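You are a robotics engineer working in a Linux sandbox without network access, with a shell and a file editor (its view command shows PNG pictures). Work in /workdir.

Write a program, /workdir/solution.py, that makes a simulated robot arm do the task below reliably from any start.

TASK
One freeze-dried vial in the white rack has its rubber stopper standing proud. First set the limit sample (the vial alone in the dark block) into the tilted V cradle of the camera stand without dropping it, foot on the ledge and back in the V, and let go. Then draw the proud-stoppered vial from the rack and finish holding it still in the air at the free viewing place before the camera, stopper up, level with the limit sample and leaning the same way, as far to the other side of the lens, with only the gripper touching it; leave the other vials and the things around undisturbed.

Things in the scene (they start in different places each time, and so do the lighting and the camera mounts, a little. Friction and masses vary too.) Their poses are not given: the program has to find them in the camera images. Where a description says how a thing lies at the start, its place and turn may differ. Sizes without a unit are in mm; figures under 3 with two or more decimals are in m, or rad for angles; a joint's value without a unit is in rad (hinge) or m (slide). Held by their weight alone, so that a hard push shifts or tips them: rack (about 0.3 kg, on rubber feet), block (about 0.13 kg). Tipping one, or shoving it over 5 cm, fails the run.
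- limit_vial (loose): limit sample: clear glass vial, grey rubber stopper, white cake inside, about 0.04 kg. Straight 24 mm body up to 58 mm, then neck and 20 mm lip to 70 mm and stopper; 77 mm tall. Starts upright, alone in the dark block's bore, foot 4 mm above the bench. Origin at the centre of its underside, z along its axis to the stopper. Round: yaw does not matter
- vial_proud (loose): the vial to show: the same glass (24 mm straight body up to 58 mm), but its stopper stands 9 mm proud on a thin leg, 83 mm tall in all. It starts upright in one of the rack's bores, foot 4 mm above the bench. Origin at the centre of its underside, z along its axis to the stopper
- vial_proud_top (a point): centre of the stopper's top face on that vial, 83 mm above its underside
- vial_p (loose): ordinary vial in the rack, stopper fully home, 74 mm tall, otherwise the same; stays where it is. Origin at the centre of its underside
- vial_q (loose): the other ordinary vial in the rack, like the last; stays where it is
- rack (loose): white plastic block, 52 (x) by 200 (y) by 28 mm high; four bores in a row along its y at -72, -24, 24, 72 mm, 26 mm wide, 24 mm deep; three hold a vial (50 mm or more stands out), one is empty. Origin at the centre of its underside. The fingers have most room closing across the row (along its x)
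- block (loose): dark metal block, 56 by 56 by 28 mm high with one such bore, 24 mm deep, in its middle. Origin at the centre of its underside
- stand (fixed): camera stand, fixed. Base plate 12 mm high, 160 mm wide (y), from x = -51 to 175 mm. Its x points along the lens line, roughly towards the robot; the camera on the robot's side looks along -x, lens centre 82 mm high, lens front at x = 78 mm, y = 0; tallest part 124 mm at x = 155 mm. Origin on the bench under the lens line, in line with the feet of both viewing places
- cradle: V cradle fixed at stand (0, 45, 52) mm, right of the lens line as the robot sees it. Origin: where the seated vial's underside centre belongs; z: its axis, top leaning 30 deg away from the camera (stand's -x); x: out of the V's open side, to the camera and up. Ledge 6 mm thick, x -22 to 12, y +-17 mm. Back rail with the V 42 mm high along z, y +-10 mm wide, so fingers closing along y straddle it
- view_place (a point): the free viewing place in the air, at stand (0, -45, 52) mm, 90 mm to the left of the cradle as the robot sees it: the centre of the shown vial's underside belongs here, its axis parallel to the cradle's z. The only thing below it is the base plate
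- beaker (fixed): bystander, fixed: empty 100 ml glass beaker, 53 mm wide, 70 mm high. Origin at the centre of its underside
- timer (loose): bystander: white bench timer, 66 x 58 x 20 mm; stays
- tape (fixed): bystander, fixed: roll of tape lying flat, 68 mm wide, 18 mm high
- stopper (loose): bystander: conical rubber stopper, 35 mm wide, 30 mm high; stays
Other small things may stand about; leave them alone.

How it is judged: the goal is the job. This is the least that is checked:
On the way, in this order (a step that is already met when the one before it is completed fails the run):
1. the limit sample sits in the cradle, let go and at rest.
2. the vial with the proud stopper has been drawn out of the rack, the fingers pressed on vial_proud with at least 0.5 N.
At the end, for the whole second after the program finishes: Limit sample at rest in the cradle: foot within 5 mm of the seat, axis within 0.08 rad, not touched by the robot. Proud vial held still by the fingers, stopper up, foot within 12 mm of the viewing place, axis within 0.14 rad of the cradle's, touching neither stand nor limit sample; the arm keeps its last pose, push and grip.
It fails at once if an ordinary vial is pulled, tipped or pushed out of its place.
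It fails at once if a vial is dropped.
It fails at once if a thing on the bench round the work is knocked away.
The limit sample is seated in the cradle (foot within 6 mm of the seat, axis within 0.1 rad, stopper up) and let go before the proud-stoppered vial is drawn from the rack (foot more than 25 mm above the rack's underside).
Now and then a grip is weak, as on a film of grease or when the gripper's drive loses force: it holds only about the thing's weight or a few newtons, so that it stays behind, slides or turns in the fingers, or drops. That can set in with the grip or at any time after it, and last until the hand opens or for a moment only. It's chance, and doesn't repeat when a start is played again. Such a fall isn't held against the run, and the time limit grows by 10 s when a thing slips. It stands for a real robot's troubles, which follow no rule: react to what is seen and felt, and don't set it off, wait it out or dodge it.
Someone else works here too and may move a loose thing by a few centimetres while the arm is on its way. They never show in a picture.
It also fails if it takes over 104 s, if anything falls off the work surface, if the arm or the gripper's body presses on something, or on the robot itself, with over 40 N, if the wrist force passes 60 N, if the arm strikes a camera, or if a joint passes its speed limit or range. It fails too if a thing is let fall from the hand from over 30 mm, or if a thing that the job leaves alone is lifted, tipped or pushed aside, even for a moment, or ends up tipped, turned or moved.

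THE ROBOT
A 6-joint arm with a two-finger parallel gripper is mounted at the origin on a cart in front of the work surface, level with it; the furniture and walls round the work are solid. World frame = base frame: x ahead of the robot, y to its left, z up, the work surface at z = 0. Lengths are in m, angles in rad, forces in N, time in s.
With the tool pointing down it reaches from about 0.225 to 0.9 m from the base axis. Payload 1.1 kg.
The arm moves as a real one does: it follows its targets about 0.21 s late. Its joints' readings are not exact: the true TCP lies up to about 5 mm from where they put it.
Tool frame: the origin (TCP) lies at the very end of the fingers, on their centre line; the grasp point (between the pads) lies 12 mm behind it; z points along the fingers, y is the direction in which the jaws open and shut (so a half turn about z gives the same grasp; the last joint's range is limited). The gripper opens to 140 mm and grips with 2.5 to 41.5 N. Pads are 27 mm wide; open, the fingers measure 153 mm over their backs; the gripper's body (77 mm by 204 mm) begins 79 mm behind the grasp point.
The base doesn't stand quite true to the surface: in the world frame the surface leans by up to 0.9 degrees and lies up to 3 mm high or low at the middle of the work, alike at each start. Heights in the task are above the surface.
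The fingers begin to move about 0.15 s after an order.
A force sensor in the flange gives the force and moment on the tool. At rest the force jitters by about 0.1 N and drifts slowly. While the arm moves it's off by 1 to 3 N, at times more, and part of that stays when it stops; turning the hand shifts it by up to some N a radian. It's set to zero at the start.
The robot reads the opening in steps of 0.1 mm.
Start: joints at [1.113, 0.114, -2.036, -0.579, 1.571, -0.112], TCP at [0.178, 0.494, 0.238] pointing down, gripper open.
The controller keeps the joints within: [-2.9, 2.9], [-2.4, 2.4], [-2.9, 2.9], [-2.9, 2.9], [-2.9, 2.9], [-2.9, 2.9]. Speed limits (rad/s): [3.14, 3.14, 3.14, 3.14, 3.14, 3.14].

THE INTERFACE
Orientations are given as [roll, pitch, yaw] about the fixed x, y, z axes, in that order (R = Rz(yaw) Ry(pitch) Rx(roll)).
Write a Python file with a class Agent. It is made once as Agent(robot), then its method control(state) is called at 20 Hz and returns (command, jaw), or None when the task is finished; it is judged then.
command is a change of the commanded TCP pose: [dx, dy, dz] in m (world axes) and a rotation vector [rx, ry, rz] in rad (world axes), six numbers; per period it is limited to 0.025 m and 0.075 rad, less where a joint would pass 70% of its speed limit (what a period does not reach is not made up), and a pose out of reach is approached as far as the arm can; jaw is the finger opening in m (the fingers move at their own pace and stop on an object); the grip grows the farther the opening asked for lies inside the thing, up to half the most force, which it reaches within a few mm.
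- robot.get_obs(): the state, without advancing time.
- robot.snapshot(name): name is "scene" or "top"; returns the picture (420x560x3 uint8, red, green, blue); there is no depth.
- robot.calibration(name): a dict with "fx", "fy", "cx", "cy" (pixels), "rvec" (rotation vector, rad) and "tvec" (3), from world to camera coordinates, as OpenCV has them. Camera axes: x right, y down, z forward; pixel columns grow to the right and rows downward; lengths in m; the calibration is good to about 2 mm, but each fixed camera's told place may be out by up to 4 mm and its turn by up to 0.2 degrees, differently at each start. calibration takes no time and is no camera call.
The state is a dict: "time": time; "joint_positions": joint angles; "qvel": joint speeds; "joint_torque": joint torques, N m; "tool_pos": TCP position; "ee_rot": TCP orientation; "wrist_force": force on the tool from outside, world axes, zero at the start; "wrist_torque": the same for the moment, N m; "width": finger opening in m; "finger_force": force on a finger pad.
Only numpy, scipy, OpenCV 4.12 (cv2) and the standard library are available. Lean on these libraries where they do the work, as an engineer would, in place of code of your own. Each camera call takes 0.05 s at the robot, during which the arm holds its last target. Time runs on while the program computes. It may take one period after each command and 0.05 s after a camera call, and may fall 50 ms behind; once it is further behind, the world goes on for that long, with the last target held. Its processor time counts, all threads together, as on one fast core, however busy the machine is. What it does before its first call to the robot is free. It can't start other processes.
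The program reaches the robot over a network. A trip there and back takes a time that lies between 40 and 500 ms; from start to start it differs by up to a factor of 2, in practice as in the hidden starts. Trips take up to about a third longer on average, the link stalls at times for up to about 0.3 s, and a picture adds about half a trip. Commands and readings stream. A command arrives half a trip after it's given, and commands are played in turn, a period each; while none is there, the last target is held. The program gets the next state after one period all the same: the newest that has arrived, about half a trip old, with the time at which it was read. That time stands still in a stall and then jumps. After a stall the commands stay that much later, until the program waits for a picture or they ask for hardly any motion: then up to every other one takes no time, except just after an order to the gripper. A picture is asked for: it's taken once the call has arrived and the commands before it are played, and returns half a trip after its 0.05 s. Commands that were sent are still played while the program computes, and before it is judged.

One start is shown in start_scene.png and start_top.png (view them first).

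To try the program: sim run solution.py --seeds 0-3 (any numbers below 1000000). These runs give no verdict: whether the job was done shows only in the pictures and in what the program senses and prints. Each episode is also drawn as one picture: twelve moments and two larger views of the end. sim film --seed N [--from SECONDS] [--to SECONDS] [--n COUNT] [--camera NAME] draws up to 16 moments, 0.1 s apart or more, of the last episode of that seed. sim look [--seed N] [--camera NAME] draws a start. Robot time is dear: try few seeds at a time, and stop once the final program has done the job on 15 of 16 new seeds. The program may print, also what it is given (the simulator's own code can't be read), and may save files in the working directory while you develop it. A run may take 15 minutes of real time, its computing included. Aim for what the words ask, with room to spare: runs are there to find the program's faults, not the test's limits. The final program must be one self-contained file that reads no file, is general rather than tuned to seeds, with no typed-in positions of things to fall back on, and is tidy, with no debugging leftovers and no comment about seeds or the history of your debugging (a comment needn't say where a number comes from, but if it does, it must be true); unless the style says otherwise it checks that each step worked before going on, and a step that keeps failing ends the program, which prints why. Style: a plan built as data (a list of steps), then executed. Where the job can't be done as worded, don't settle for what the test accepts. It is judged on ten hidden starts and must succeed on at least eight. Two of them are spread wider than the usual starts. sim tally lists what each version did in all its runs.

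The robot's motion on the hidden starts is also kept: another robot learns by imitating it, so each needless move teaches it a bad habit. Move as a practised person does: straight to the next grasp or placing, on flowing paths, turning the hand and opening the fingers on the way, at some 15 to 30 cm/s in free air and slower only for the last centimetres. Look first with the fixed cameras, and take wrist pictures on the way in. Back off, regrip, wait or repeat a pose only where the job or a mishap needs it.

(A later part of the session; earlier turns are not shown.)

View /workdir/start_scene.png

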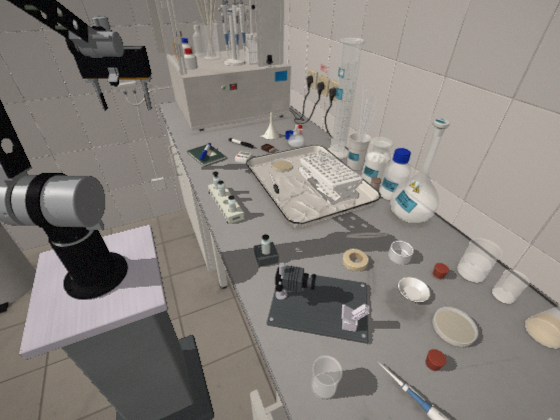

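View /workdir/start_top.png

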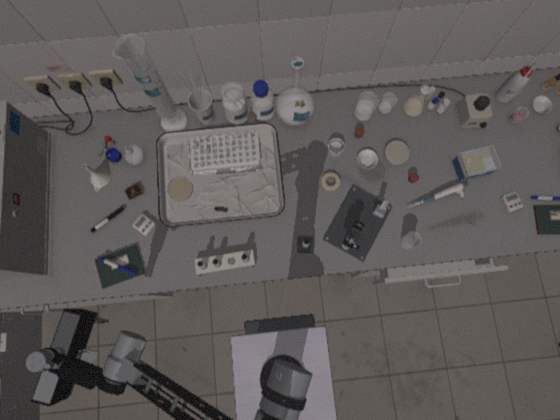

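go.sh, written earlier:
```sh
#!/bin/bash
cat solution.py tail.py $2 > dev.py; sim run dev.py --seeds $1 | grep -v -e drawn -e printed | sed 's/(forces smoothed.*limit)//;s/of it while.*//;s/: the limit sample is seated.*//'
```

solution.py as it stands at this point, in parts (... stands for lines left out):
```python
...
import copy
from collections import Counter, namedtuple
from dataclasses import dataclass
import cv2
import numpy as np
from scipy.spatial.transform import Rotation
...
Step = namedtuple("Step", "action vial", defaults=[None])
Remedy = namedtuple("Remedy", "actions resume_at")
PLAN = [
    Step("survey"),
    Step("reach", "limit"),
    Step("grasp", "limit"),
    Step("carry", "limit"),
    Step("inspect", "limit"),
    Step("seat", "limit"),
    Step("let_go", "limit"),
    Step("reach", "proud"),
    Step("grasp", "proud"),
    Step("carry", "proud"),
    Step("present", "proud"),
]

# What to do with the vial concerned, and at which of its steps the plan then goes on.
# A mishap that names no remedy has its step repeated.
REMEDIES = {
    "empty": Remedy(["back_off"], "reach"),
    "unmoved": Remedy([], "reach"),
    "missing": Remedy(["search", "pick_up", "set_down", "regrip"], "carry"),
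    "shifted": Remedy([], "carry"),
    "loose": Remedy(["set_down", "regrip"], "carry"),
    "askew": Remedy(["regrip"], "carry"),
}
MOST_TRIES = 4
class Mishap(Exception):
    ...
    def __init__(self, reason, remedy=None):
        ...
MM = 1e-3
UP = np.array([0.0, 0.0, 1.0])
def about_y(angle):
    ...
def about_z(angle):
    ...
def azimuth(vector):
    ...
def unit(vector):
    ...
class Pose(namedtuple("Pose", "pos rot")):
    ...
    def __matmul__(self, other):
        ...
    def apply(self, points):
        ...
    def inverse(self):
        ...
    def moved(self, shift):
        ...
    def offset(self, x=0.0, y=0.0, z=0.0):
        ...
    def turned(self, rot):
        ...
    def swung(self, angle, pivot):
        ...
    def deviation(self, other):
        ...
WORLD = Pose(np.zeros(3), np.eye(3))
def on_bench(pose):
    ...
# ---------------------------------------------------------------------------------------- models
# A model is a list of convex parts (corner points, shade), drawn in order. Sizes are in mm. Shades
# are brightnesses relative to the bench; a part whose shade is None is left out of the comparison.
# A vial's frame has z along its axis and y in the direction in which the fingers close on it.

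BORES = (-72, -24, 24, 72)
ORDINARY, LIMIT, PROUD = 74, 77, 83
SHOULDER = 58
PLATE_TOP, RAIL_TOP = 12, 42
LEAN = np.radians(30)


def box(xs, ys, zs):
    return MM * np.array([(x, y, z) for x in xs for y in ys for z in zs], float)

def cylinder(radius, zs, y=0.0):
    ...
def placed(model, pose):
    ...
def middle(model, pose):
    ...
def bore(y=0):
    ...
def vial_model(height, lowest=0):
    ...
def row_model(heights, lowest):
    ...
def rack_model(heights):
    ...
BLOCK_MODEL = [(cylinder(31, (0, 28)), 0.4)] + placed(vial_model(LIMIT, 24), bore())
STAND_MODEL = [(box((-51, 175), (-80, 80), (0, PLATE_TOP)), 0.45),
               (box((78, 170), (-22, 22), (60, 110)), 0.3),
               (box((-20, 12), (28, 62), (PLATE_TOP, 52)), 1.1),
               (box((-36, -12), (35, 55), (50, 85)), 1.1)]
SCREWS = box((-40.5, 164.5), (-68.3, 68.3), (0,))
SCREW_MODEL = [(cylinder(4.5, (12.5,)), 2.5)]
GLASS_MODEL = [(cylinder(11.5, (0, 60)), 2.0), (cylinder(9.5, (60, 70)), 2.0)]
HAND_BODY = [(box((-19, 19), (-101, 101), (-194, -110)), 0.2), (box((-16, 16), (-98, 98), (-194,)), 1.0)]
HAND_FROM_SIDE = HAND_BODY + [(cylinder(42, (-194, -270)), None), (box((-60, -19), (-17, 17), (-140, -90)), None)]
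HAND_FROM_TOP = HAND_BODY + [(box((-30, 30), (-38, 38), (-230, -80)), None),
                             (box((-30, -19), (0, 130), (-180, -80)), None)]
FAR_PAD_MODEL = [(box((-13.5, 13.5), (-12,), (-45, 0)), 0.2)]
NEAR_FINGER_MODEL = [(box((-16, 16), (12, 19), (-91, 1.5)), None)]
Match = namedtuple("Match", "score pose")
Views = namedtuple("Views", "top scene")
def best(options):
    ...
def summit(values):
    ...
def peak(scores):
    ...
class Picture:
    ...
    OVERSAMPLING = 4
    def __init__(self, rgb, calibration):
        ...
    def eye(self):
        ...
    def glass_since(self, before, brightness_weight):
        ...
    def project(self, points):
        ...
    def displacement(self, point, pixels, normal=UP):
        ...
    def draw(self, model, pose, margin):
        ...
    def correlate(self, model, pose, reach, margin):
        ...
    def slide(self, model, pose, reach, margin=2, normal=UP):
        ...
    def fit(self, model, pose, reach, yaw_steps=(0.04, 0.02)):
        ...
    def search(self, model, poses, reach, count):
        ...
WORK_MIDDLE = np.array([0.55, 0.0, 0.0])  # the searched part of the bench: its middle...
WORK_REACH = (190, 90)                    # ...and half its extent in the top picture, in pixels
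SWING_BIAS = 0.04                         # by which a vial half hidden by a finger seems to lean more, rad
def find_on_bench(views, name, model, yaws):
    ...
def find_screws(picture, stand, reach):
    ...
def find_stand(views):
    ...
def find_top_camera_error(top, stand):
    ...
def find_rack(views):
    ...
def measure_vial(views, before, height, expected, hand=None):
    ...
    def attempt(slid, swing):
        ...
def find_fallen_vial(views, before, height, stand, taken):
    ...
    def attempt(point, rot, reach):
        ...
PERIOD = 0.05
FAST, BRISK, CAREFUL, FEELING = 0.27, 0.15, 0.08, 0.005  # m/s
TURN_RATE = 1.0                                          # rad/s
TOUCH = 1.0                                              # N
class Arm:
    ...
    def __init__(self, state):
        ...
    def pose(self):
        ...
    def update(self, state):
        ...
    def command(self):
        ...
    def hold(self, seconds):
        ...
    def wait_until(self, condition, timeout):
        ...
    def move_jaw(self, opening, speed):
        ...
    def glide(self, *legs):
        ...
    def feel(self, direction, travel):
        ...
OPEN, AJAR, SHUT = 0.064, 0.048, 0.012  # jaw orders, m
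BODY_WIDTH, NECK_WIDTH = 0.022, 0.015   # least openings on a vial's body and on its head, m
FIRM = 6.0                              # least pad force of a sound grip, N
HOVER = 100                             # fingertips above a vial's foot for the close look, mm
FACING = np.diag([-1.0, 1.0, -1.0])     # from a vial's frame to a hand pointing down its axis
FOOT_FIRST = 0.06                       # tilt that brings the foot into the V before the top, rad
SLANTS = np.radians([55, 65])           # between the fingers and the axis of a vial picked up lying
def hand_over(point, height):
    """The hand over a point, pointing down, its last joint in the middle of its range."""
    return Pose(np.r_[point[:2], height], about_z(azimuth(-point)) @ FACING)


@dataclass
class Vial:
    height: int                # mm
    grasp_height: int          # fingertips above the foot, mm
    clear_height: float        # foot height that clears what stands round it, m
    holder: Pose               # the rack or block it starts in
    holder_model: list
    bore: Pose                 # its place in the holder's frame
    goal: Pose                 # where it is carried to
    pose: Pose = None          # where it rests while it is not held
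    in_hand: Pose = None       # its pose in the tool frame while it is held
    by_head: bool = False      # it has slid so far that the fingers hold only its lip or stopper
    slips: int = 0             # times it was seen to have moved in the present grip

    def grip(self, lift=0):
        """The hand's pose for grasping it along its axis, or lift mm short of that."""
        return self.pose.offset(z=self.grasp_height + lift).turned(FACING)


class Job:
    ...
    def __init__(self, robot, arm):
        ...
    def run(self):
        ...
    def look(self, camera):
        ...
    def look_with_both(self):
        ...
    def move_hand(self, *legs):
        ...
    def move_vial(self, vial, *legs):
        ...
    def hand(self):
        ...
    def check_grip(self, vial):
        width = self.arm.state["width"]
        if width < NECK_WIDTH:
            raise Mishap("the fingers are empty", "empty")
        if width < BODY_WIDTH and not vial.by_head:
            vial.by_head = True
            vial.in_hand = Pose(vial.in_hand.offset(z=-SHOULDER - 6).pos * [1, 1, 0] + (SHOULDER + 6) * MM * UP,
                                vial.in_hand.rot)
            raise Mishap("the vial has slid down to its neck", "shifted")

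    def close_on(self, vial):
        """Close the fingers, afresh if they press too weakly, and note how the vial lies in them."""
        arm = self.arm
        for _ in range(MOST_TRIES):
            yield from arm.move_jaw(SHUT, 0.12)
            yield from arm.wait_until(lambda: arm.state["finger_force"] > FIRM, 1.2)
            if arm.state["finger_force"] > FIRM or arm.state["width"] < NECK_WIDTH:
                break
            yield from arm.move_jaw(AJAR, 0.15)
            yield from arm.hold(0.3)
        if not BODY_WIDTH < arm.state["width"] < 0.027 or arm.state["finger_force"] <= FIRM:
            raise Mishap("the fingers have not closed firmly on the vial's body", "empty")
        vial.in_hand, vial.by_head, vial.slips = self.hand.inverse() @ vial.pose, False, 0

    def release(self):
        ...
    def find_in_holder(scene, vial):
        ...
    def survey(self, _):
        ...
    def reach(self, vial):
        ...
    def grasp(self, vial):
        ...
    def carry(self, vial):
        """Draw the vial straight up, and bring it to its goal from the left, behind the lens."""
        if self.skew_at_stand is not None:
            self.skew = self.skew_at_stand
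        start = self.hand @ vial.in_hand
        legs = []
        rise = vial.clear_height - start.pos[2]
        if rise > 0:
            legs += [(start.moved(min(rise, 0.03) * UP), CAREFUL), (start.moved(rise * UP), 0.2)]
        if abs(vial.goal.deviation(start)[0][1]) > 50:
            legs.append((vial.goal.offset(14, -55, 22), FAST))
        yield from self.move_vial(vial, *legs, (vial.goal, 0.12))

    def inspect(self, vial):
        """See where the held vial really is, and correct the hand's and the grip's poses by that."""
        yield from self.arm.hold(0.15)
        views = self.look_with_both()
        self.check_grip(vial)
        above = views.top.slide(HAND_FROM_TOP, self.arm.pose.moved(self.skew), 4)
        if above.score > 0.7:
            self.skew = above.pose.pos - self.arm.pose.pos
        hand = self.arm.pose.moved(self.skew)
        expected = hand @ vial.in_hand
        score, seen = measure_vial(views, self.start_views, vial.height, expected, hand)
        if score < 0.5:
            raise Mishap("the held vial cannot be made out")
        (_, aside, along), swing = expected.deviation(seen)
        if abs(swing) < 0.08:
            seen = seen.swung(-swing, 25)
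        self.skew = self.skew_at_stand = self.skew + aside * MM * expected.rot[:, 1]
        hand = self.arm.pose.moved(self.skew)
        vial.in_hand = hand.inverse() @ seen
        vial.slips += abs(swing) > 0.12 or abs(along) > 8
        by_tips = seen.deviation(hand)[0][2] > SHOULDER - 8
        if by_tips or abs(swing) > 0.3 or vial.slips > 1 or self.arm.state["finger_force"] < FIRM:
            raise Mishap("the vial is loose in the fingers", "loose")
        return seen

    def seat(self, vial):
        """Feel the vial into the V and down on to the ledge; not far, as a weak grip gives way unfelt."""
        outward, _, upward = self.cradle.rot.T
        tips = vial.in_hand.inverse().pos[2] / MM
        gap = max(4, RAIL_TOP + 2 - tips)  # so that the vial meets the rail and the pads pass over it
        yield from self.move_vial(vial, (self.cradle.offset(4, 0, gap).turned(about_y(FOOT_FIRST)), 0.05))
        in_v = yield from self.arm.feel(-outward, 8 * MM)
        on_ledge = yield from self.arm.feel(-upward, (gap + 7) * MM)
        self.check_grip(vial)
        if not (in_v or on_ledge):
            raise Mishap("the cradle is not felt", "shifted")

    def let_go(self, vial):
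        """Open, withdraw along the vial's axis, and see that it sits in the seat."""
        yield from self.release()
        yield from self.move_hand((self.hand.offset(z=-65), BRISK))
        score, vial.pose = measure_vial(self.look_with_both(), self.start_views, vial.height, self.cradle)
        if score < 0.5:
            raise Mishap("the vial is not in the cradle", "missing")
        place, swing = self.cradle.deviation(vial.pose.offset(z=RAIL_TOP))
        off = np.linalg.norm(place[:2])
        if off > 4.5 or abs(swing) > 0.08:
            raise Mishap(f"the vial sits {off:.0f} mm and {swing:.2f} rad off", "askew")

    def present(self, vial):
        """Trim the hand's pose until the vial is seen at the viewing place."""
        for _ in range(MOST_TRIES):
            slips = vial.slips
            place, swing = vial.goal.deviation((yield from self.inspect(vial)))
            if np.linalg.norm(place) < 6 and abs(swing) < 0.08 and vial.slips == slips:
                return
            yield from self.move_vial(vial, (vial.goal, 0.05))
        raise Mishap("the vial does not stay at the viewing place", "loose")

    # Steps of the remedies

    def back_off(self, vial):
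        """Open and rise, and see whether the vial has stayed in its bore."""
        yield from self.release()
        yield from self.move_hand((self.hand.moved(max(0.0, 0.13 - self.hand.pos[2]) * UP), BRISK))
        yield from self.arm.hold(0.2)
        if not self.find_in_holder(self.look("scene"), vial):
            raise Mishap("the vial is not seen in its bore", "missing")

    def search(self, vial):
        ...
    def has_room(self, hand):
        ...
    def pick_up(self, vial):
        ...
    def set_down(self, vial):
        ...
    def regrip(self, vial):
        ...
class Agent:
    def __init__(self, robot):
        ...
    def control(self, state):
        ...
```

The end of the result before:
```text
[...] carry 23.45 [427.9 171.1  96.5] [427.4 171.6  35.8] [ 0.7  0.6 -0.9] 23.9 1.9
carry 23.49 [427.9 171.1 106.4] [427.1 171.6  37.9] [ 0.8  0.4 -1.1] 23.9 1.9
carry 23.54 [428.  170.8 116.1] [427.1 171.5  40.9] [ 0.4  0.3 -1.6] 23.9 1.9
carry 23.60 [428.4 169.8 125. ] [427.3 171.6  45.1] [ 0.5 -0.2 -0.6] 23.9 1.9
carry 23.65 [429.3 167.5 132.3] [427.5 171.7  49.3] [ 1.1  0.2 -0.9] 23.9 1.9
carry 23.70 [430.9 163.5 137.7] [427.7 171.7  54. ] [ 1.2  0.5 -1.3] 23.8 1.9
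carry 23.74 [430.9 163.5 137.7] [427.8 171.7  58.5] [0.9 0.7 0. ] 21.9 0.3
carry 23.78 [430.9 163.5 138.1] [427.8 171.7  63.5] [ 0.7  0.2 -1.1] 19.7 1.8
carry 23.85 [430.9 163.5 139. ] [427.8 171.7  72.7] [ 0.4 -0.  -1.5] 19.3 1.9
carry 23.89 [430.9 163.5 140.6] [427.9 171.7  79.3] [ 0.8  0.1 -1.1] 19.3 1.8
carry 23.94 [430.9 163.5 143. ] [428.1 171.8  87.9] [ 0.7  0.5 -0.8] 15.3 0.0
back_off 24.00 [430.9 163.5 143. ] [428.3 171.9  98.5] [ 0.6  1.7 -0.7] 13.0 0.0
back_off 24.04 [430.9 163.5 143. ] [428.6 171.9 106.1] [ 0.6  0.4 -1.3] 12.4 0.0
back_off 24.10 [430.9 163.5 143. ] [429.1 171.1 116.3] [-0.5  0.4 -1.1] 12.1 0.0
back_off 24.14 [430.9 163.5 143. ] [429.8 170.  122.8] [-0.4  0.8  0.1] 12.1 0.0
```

```bash
cd /workdir && cp solution.py sol_v20.py && python3 - <<'E'
s=open('solution.py').read()
def rep(a,b):
    global s
    assert s.count(a)==1,a
    s=s.replace(a,b)
rep('''    "empty": Remedy(["back_off"], "reach"),
''','''    "weak": Remedy(["renew_grip"], "carry"),
    "empty": Remedy(["back_off"], "reach"),
''')
rep('''    by_head: bool = False ''','''    grasped_at: Pose = None    # the arm's commanded pose when the fingers last closed on it
    by_head: bool = False ''')
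rep('''            vial.in_hand = Pose(vial.in_hand.offset(z=-SHOULDER - 6).pos * [1, 1, 0] + (SHOULDER + 6) * MM * UP,
                                vial.in_hand.rot)
''','''            vial.in_hand = vial.in_hand.offset(z=vial.tips - NECK)
''')
rep('''SHOULDER = 58
''','''SHOULDER, NECK = 58, 64
''')
rep('''    def grip(self, lift=0):''','''    @property
    def tips(self):
        """How far above the foot the fingertips are in the present grip, mm."""
        return self.in_hand.inverse().pos[2] / MM

    def grip(self, lift=0):''')
rep('''        tips = vial.in_hand.inverse().pos[2] / MM
        gap = max(4, RAIL_TOP + 2 - tips)  #''','''        gap = max(4, RAIL_TOP + 2 - vial.tips)  #''')
rep('''        by_tips = seen.deviation(hand)[0][2] > SHOULDER - 8
        if by_tips or abs''','''        if vial.tips > SHOULDER - 8 or abs''')
rep('''    def close_on(self, vial):
        """Close the fingers, afresh if they press too weakly, and note how the vial lies in them."""
''','''    def squeeze(self):
        """Close the fingers on a vial's body, afresh if they press too weakly."""
''')
rep('''        vial.in_hand, vial.by_head, vial.slips = self.hand.inverse() @ vial.pose, False, 0
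''','''
    def close_on(self, vial):
        """Grip the vial, and note how it lies in the fingers."""
        yield from self.squeeze()
        vial.in_hand, vial.grasped_at = self.hand.inverse() @ vial.pose, self.arm.target
        vial.by_head, vial.slips = False, 0
''')
rep('''        yield from self.move_vial(vial, *legs, (vial.goal, 0.12))
''','''        for _ in self.move_vial(vial, *legs, (vial.goal, 0.12)):
            yield
            barely_lifted = np.linalg.norm(self.arm.target.pos - vial.grasped_at.pos) < 18 * MM
            if barely_lifted and self.arm.state["finger_force"] < FIRM:
                raise Mishap("the grip has gone weak", "weak")
''')
rep('''    def back_off(self, vial):''','''    def renew_grip(self, vial):
        """Open and close again on a vial that has hardly left its place."""
        self.arm.jaw = AJAR
        yield from self.arm.glide((vial.grasped_at, CAREFUL))
        yield from self.arm.wait_until(lambda: self.arm.state["width"] > 0.03, 1.0)
        yield from self.squeeze()

    def back_off(self, vial):''')
rep('''        off = np.linalg.norm(place[:2])
        if off > 4.5 or abs(swing) > 0.08:
            raise Mishap(f"the vial sits {off:.0f} mm and {swing:.2f} rad off", "askew")
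''','''        off = np.linalg.norm(place[:2])
        print(f"The limit sample is seen {off:.1f} mm and {abs(swing):.2f} rad off its seat.")
        if off > 4.5 or abs(swing) > 0.08:
            raise Mishap("the vial sits askew", "askew")
''')
rep('''            if np.linalg.norm(place) < 6 and abs(swing) < 0.08 and vial.slips == slips:
''','''            off = np.linalg.norm(place)
            print(f"The proud-stoppered vial is seen {off:.1f} mm and {abs(swing):.2f} rad off the viewing place.")
            if off < 6 and abs(swing) < 0.08 and vial.slips == slips:
''')
open('solution.py','w').write(s)
E
cat > i3.py <<'E'

_ctl=Agent.control
def _control(s,st):
    g=s.ticks.gi_yieldfrom
    name=g.gi_code.co_name if g else ''
    d=s.__dict__
    if name=='carry':
        d['n']=d.get('n',0)+1
        v=g.gi_frame.f_locals['vial'].height
        if d['n']==(6 if v==77 else 7) and v not in d.setdefault('hit',set()):
            d['hit'].add(v); st=dict(st,finger_force=1.0); print('FAKE weak',v)
    else: d['n']=0
    return _ctl(s,st)
Agent.control=_control
E
awk 'length>120' solution.py; python3 -m pyflakes solution.py 2>&1 | head; ./go.sh 56-57 i3.py
```

```text
seed 56: ran (33.27 s, 1.62 s 
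  peaks : {'wrist_N': 8.21, 'joint_speed': 0.26}
    FAKE weak 77
    6.9 s, carry limit: the grip has gone weak
     held 0.87 0.93 [-3.7  0.  -2. ] -0.00 vs goal [-1.9 -4.9 -1.8] F21
     feel True 8.0
     feel True 6.7
     SEATED 0.87 [1.4 2.  1. ] -0.01
    The limit sample is seen 2.3 mm and 0.01 rad off its seat.
    FAKE weak 83
    25.4 s, carry proud: the grip has gone weak
     held 0.85 0.93 [0. 1. 1.] 0.01 vs goal [0.1 1.4 1.9] F20
    The proud-stoppered vial is seen 2.4 mm and 0.00 rad off the viewing place.
    Done
    key 51965
seed 57: ran (35.31 s, 1.63 s 
  peaks : {'wrist_N': 6.69, 'joint_speed': 0.28}
    FAKE weak 77
    7.5 s, carry limit: the grip has gone weak
     held 0.84 0.93 [ 0.7 -0.  -0.9] -0.02 vs goal [ 2.9 -4.3 -1.3] F21
     feel True 5.0
     feel True 5.8
     SEATED 0.81 [1. 1. 1.] 0.02
    The limit sample is seen 2.0 mm and 0.02 rad off its seat.
    FAKE weak 83
    26.9 s, carry proud: the grip has gone weak
     held 0.81 0.94 [-0.7  1.  -1.9] -0.02 vs goal [-0.5  0.2 -1.2] F21
    The proud-stoppered vial is seen 1.6 mm and 0.00 rad off the viewing place.
    Done
    key 39538
2 run
```

```bash
cd /workdir && grep FAULT= i1.py; sed 's/__F__/limit=[(45,8,0.03)]/' inj.py > i1.py; ./go.sh 58 i1.py;  sed 's/__F__/proud=[(38,8,0.03)]/' inj.py > i1.py; ./go.sh 59 i1.py
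```

```text
FAULT=dict(limit=[(24,2,.0245)],proud=[(26,3,.0242)])
seed 58: ran (23.53 s, 1.86 s 
  peaks : {'wrist_N': 1.43, 'joint_speed': 0.37}
    INJECT limit 45 8 0.03
    9.6 s, carry limit: the vial has slid down to its neck
    9.7 s, carry limit: the fingers are empty
    11.2 s, back_off limit: the vial is not seen in its bore
    17.2 s, pick_up limit: the hand has no room where the vial lies
    18.9 s, pick_up limit: the hand has no room where the vial lies
    20.4 s, pick_up limit: the hand has no room where the vial lies
    21.9 s, pick_up limit: the hand has no room where the vial lies
    Giving up: pick_up has failed 4 times.
    key 69057
1 run
seed 59: ran (62.61 s, 1.77 s 
  peaks : {'wrist_N': 6.17, 'joint_speed': 0.32}
    7.0 s, carry limit: the grip has gone weak
     held 0.90 0.93 [-0.6 -0.   0.1] -0.02 vs goal [ 0.6 -3.7  0.3] F21
     feel True 5.2
     feel True 5.6
     SEATED 0.87 [1.7 1.  1. ] -0.01
    The limit sample is seen 1.6 mm and 0.01 rad off its seat.
    INJECT proud 38 8 0.03
    27.7 s, carry proud: the vial has slid down to its neck
    27.8 s, carry proud: the fingers are empty
    32.5 s, reach proud: the vial is not seen in its bore
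    36.6 s, search proud: the vial is in its bore after all
    41.8 s, grasp proud: the fingers have not closed firmly on the vial's body
    44.0 s, back_off proud: the vial is not seen in its bore
    48.0 s, search proud: the vial is in its bore after all
    50.5 s, reach proud: the vial is not seen in its bore
    54.6 s, search proud: the vial is in its bore after all
    57.1 s, reach proud: the vial is not seen in its bore
    61.1 s, search proud: the vial is in its bore after all
    Giving up: search has failed 4 times.
    key 79431
1 run
```

```bash
cd /workdir && sim film --seed 59 --from 26.5 --to 44 --n 12; sim film --seed 58 --from 8.5 --to 17 --n 8
```

```text
picture: /workdir/pics/part_5_59.png
picture: /workdir/pics/part_6_58.png
```

View /workdir/pics/part_5_59.png

View /workdir/pics/part_6_58.png

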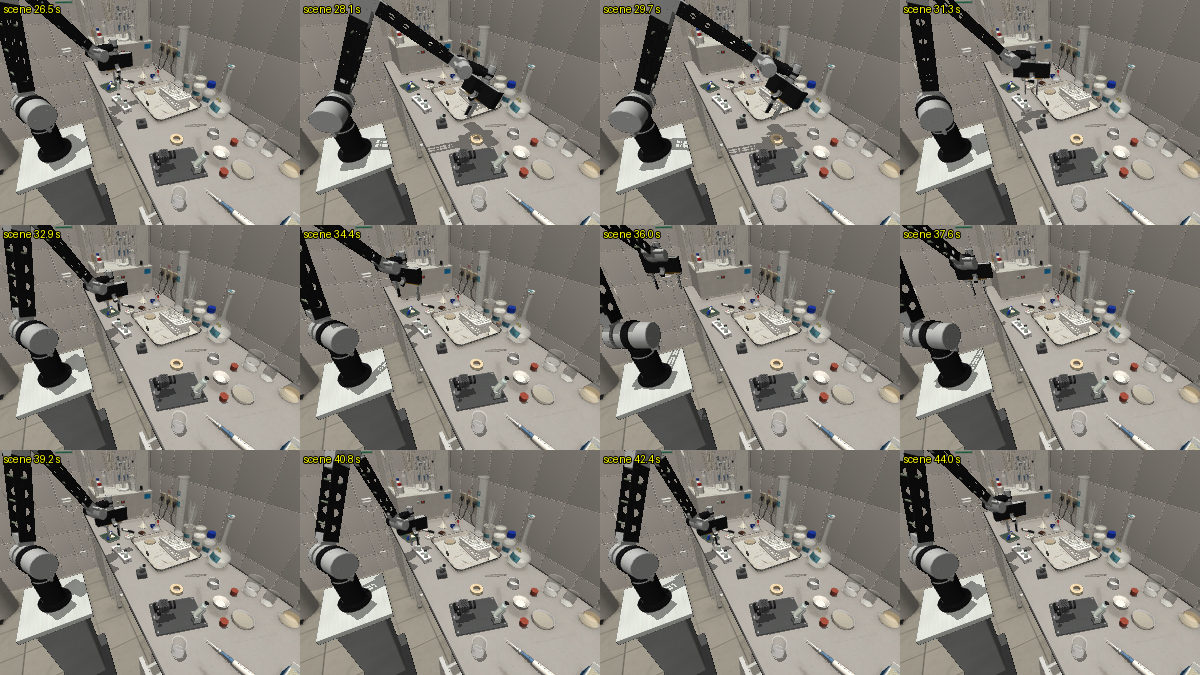

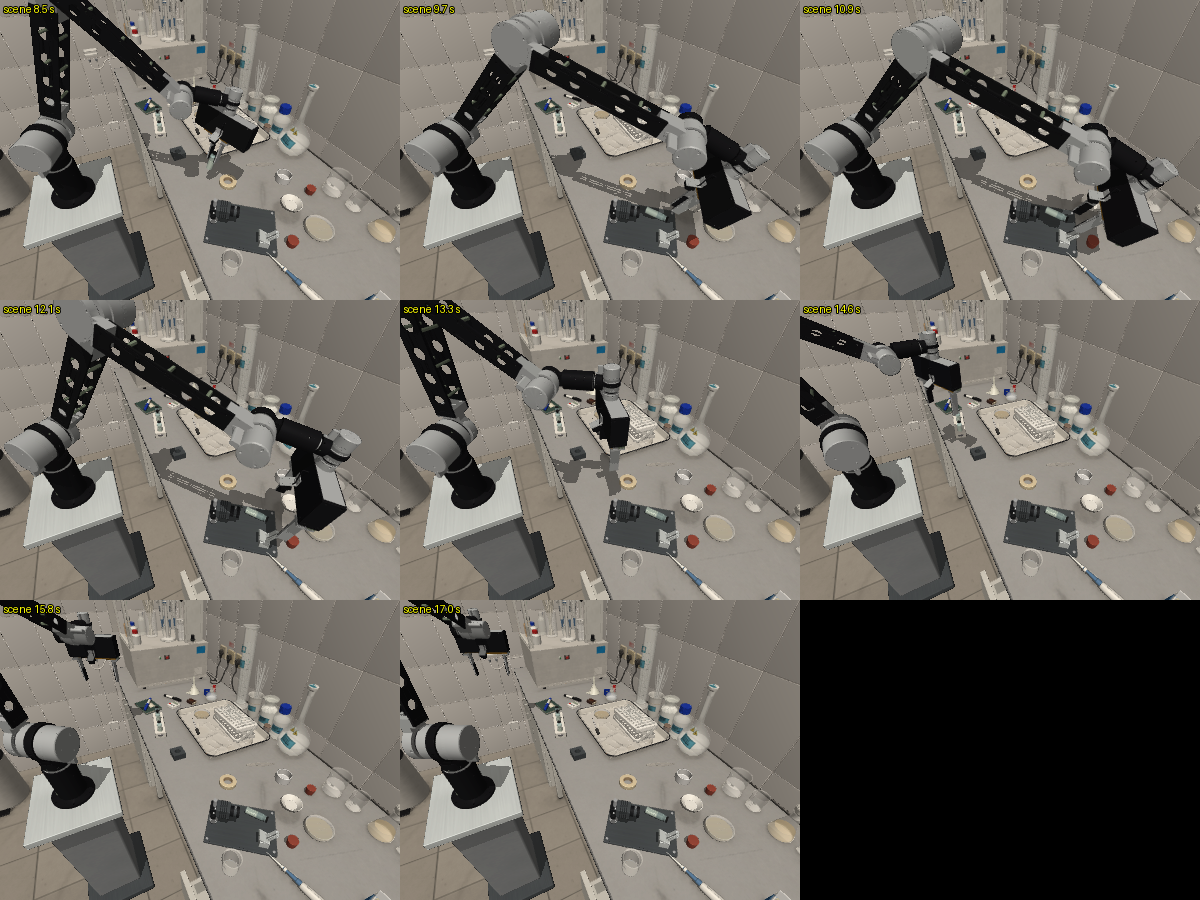

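```bash
cd /workdir && cat sp.py | head -30; cat > h1.py <<'E'
from solution import *
import pickle,glob,os
log,pics,out=pickle.load(open('r/79431.pkl','rb'))
tiles=[]
for p in pics:
    if p['cam']!='scene' or p['tag'] not in('survey','reach','back_off','search'): continue
    V=(p['vials'] or pics[2]['vials'])['proud']; h=Pose(*V['holder']); b=Pose(*V['bore'])
    P=Picture(p['im'],p['cal'])
    hold=P.fit(V['holder_model'],h,2)
    head=P.slide(vial_model(83,50),hold.pose@b,1,margin=1)
    print(p['tag'],'%.1f'%p['st']['time'],'%.2f %.2f'%(hold.score,head.score),(h.pos*1e3).round(),b.pos)
    u,v=P.project((Pose(*pics[2]['vials']['proud']['holder'])@b).offset(z=50).pos).astype(int)
    tiles.append(cv2.resize(p['im'][v-30:v+30,u-30:u+30,::-1],None,fx=5,fy=5,interpolation=cv2.INTER_CUBIC))
tiles=tiles[:8]
cv2.imwrite('o.png',np.vstack([np.hstack(tiles[:4]),np.hstack(tiles[4:8])]))
s=[p for p in pics if p['tag']=='search']
cv2.imwrite('o2.png',np.hstack([s[0]['im'],s[1]['im']])[...,::-1])
E
python3 h1.py
```

View /workdir/o.png

View /workdir/o2.png

```text
import pickle,sys,numpy as np
from solution import *
def outline(im,P,model,pose,o,k,col=(0,0,255)):
    for pts,_ in placed(model,pose):
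        h=cv2.convexHull((((P.project(pts)-o+.5)*k-.5)*16).astype(np.int32));cv2.polylines(im,[h],True,col,1,cv2.LINE_AA,4)
def hand(st): return Pose(st['tool_pos'],Rotation.from_euler('xyz',st['ee_rot']).as_matrix())
def crop(P,p,w,k):
    o=P.project(p).astype(int)-w;return cv2.resize(P.rgb.astype(np.uint8)[o[1]:o[1]+2*w,o[0]:o[0]+2*w,::-1],None,fx=k,fy=k,interpolation=cv2.INTER_CUBIC),o
if __name__=='__main__':
  rows=[]
  for f in sys.argv[1:]:
    log,pics,out=pickle.load(open('r/%s.pkl'%f,'rb'));ims=[]
    for p in pics[2:7]:
        P=Picture(p['im'],p['cal']);H=hand(p['st']);cr=Pose(*p['stand']).offset(0,45,52).turned(about_y(-LEAN))
        if p['tag']=='reach':
            im,o=crop(P,H.offset(z=-50).pos,60,3);outline(im,P,HAND_MODEL[:1],H,o,3)
        else:
            v=cr if p['tag']=='let_go' else H@Pose(*p['vials']['proud' if p['tag']=='show' else 'limit']['in_hand'])
            im,o=crop(P,v.offset(z=40).pos,30,6);outline(im,P,vial_model(83 if p['tag']=='show' else 77)[::4],v,o,6)
        ims.append(im)
    rows.append(np.hstack(ims))
  cv2.imwrite('/tmp/a.png',np.vstack(rows))
survey 0.8 0.88 0.91 [417. 229.  -3.] [0.    0.072 0.004]
reach 5.0 0.76 0.91 [417. 229.  -3.] [0.    0.072 0.004]
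reach 23.0 0.81 0.91 [417. 229.  -3.] [0.    0.072 0.004]
back_off 29.4 0.74 0.69 [418. 230.  -3.] [0.    0.072 0.004]
reach 32.5 0.65 0.65 [418. 230.  -3.] [0.    0.072 0.004]
search 36.6 0.75 0.68 [418. 230.  -3.] [0.    0.072 0.004]
reach 39.1 0.66 0.66 [417. 230.  -3.] [0.    0.072 0.004]
back_off 44.0 0.68 0.64 [418. 231.  -3.] [0.    0.072 0.004]
search 48.0 0.75 0.68 [418. 231.  -3.] [0.    0.072 0.004]
reach 50.5 0.66 0.65 [418. 230.  -3.] [0.    0.072 0.004]
search 54.6 0.75 0.68 [418. 230.  -3.] [0.    0.072 0.004]
reach 57.1 0.66 0.66 [417. 230.  -3.] [0.    0.072 0.004]
search 61.1 0.75 0.69 [417. 230.  -3.] [0.    0.072 0.004]
```

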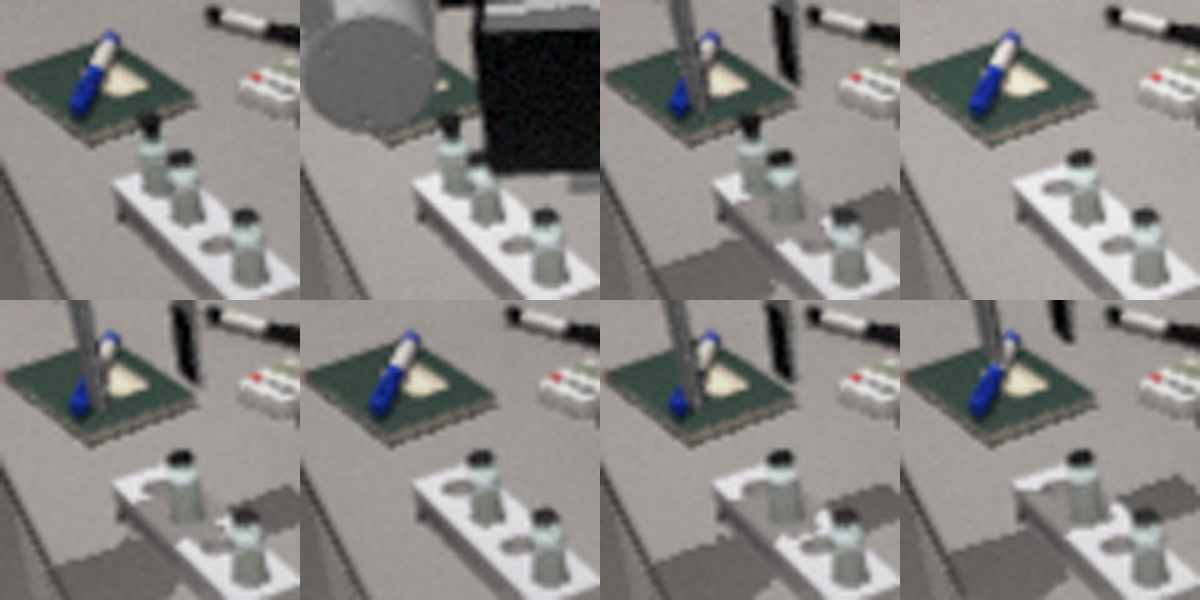

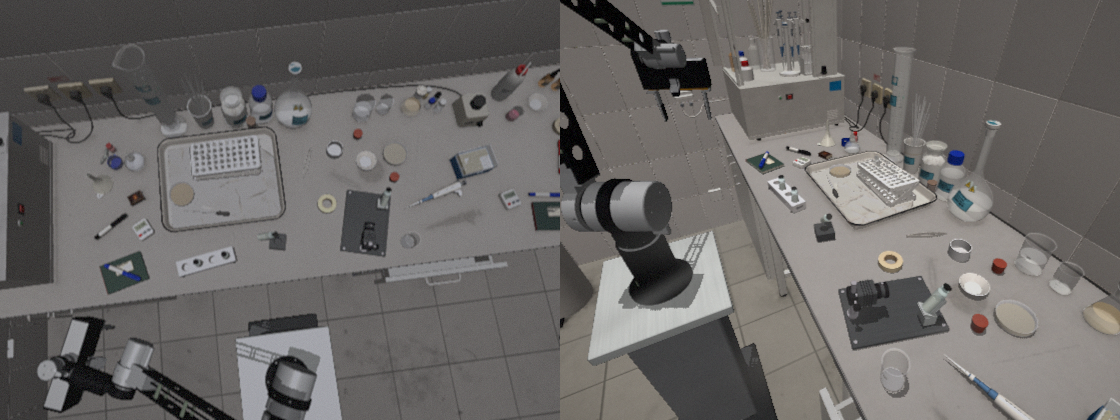

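```bash
cd /workdir && cat > h2.py <<'E'
from solution import *
import pickle,glob,os
firsts=[]
for f in sorted(glob.glob('r/*.pkl'),key=os.path.getmtime):
    log,pics,out=pickle.load(open(f,'rb')); row=[]; seen=set()
    times=[(st['time'],n) for n,st,t,j in log]
    for p in pics:
        if p['cam']!='scene' or p['tag'] not in('reach','back_off','search') or 'holder' not in p['vials'].get('limit',{}): continue
        name='proud' if any(n=='let_go' and t<p['st']['time'] for t,n in times) else 'limit'
        V=p['vials'][name]; h=Pose(*V['holder']); b=Pose(*V['bore'])
        P=Picture(p['im'],p['cal'])
        hold=P.fit(V['holder_model'],h,2,() if name=='limit' else (.04,.02))
        s=P.slide(vial_model(V['height'],50),hold.pose@b,1,margin=1).score
        if name not in seen: firsts.append(s)
        seen.add(name)
        row.append('%s%s %.2f'%(name[0],p['tag'][0],s))
    if len(row)>2: print(f,' | '.join(row[:9]))
print(np.sort(firsts).round(2))
E
python3 h2.py
```

```text
r/02050.pkl lr 0.88 | pr 0.91 | pb 0.93 | pr 0.93
r/45751.pkl lr 0.92 | pr 0.90 | pb 0.91 | pr 0.89
r/69057.pkl lr 0.93 | lb -0.11 | ls -0.11 | ls -0.13 | ls -0.10 | ls -0.10
r/79431.pkl lr 0.94 | pr 0.91 | pb 0.69 | pr 0.65 | ps 0.68 | pr 0.66 | pb 0.64 | ps 0.68 | pr 0.65
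[0.81 0.82 0.84 0.87 0.88 0.88 0.89 0.9  0.9  0.9  0.9  0.91 0.91 0.91
 0.91 0.91 0.92 0.92 0.92 0.92 0.93 0.93 0.94 0.94 0.95 0.96 0.96]
```

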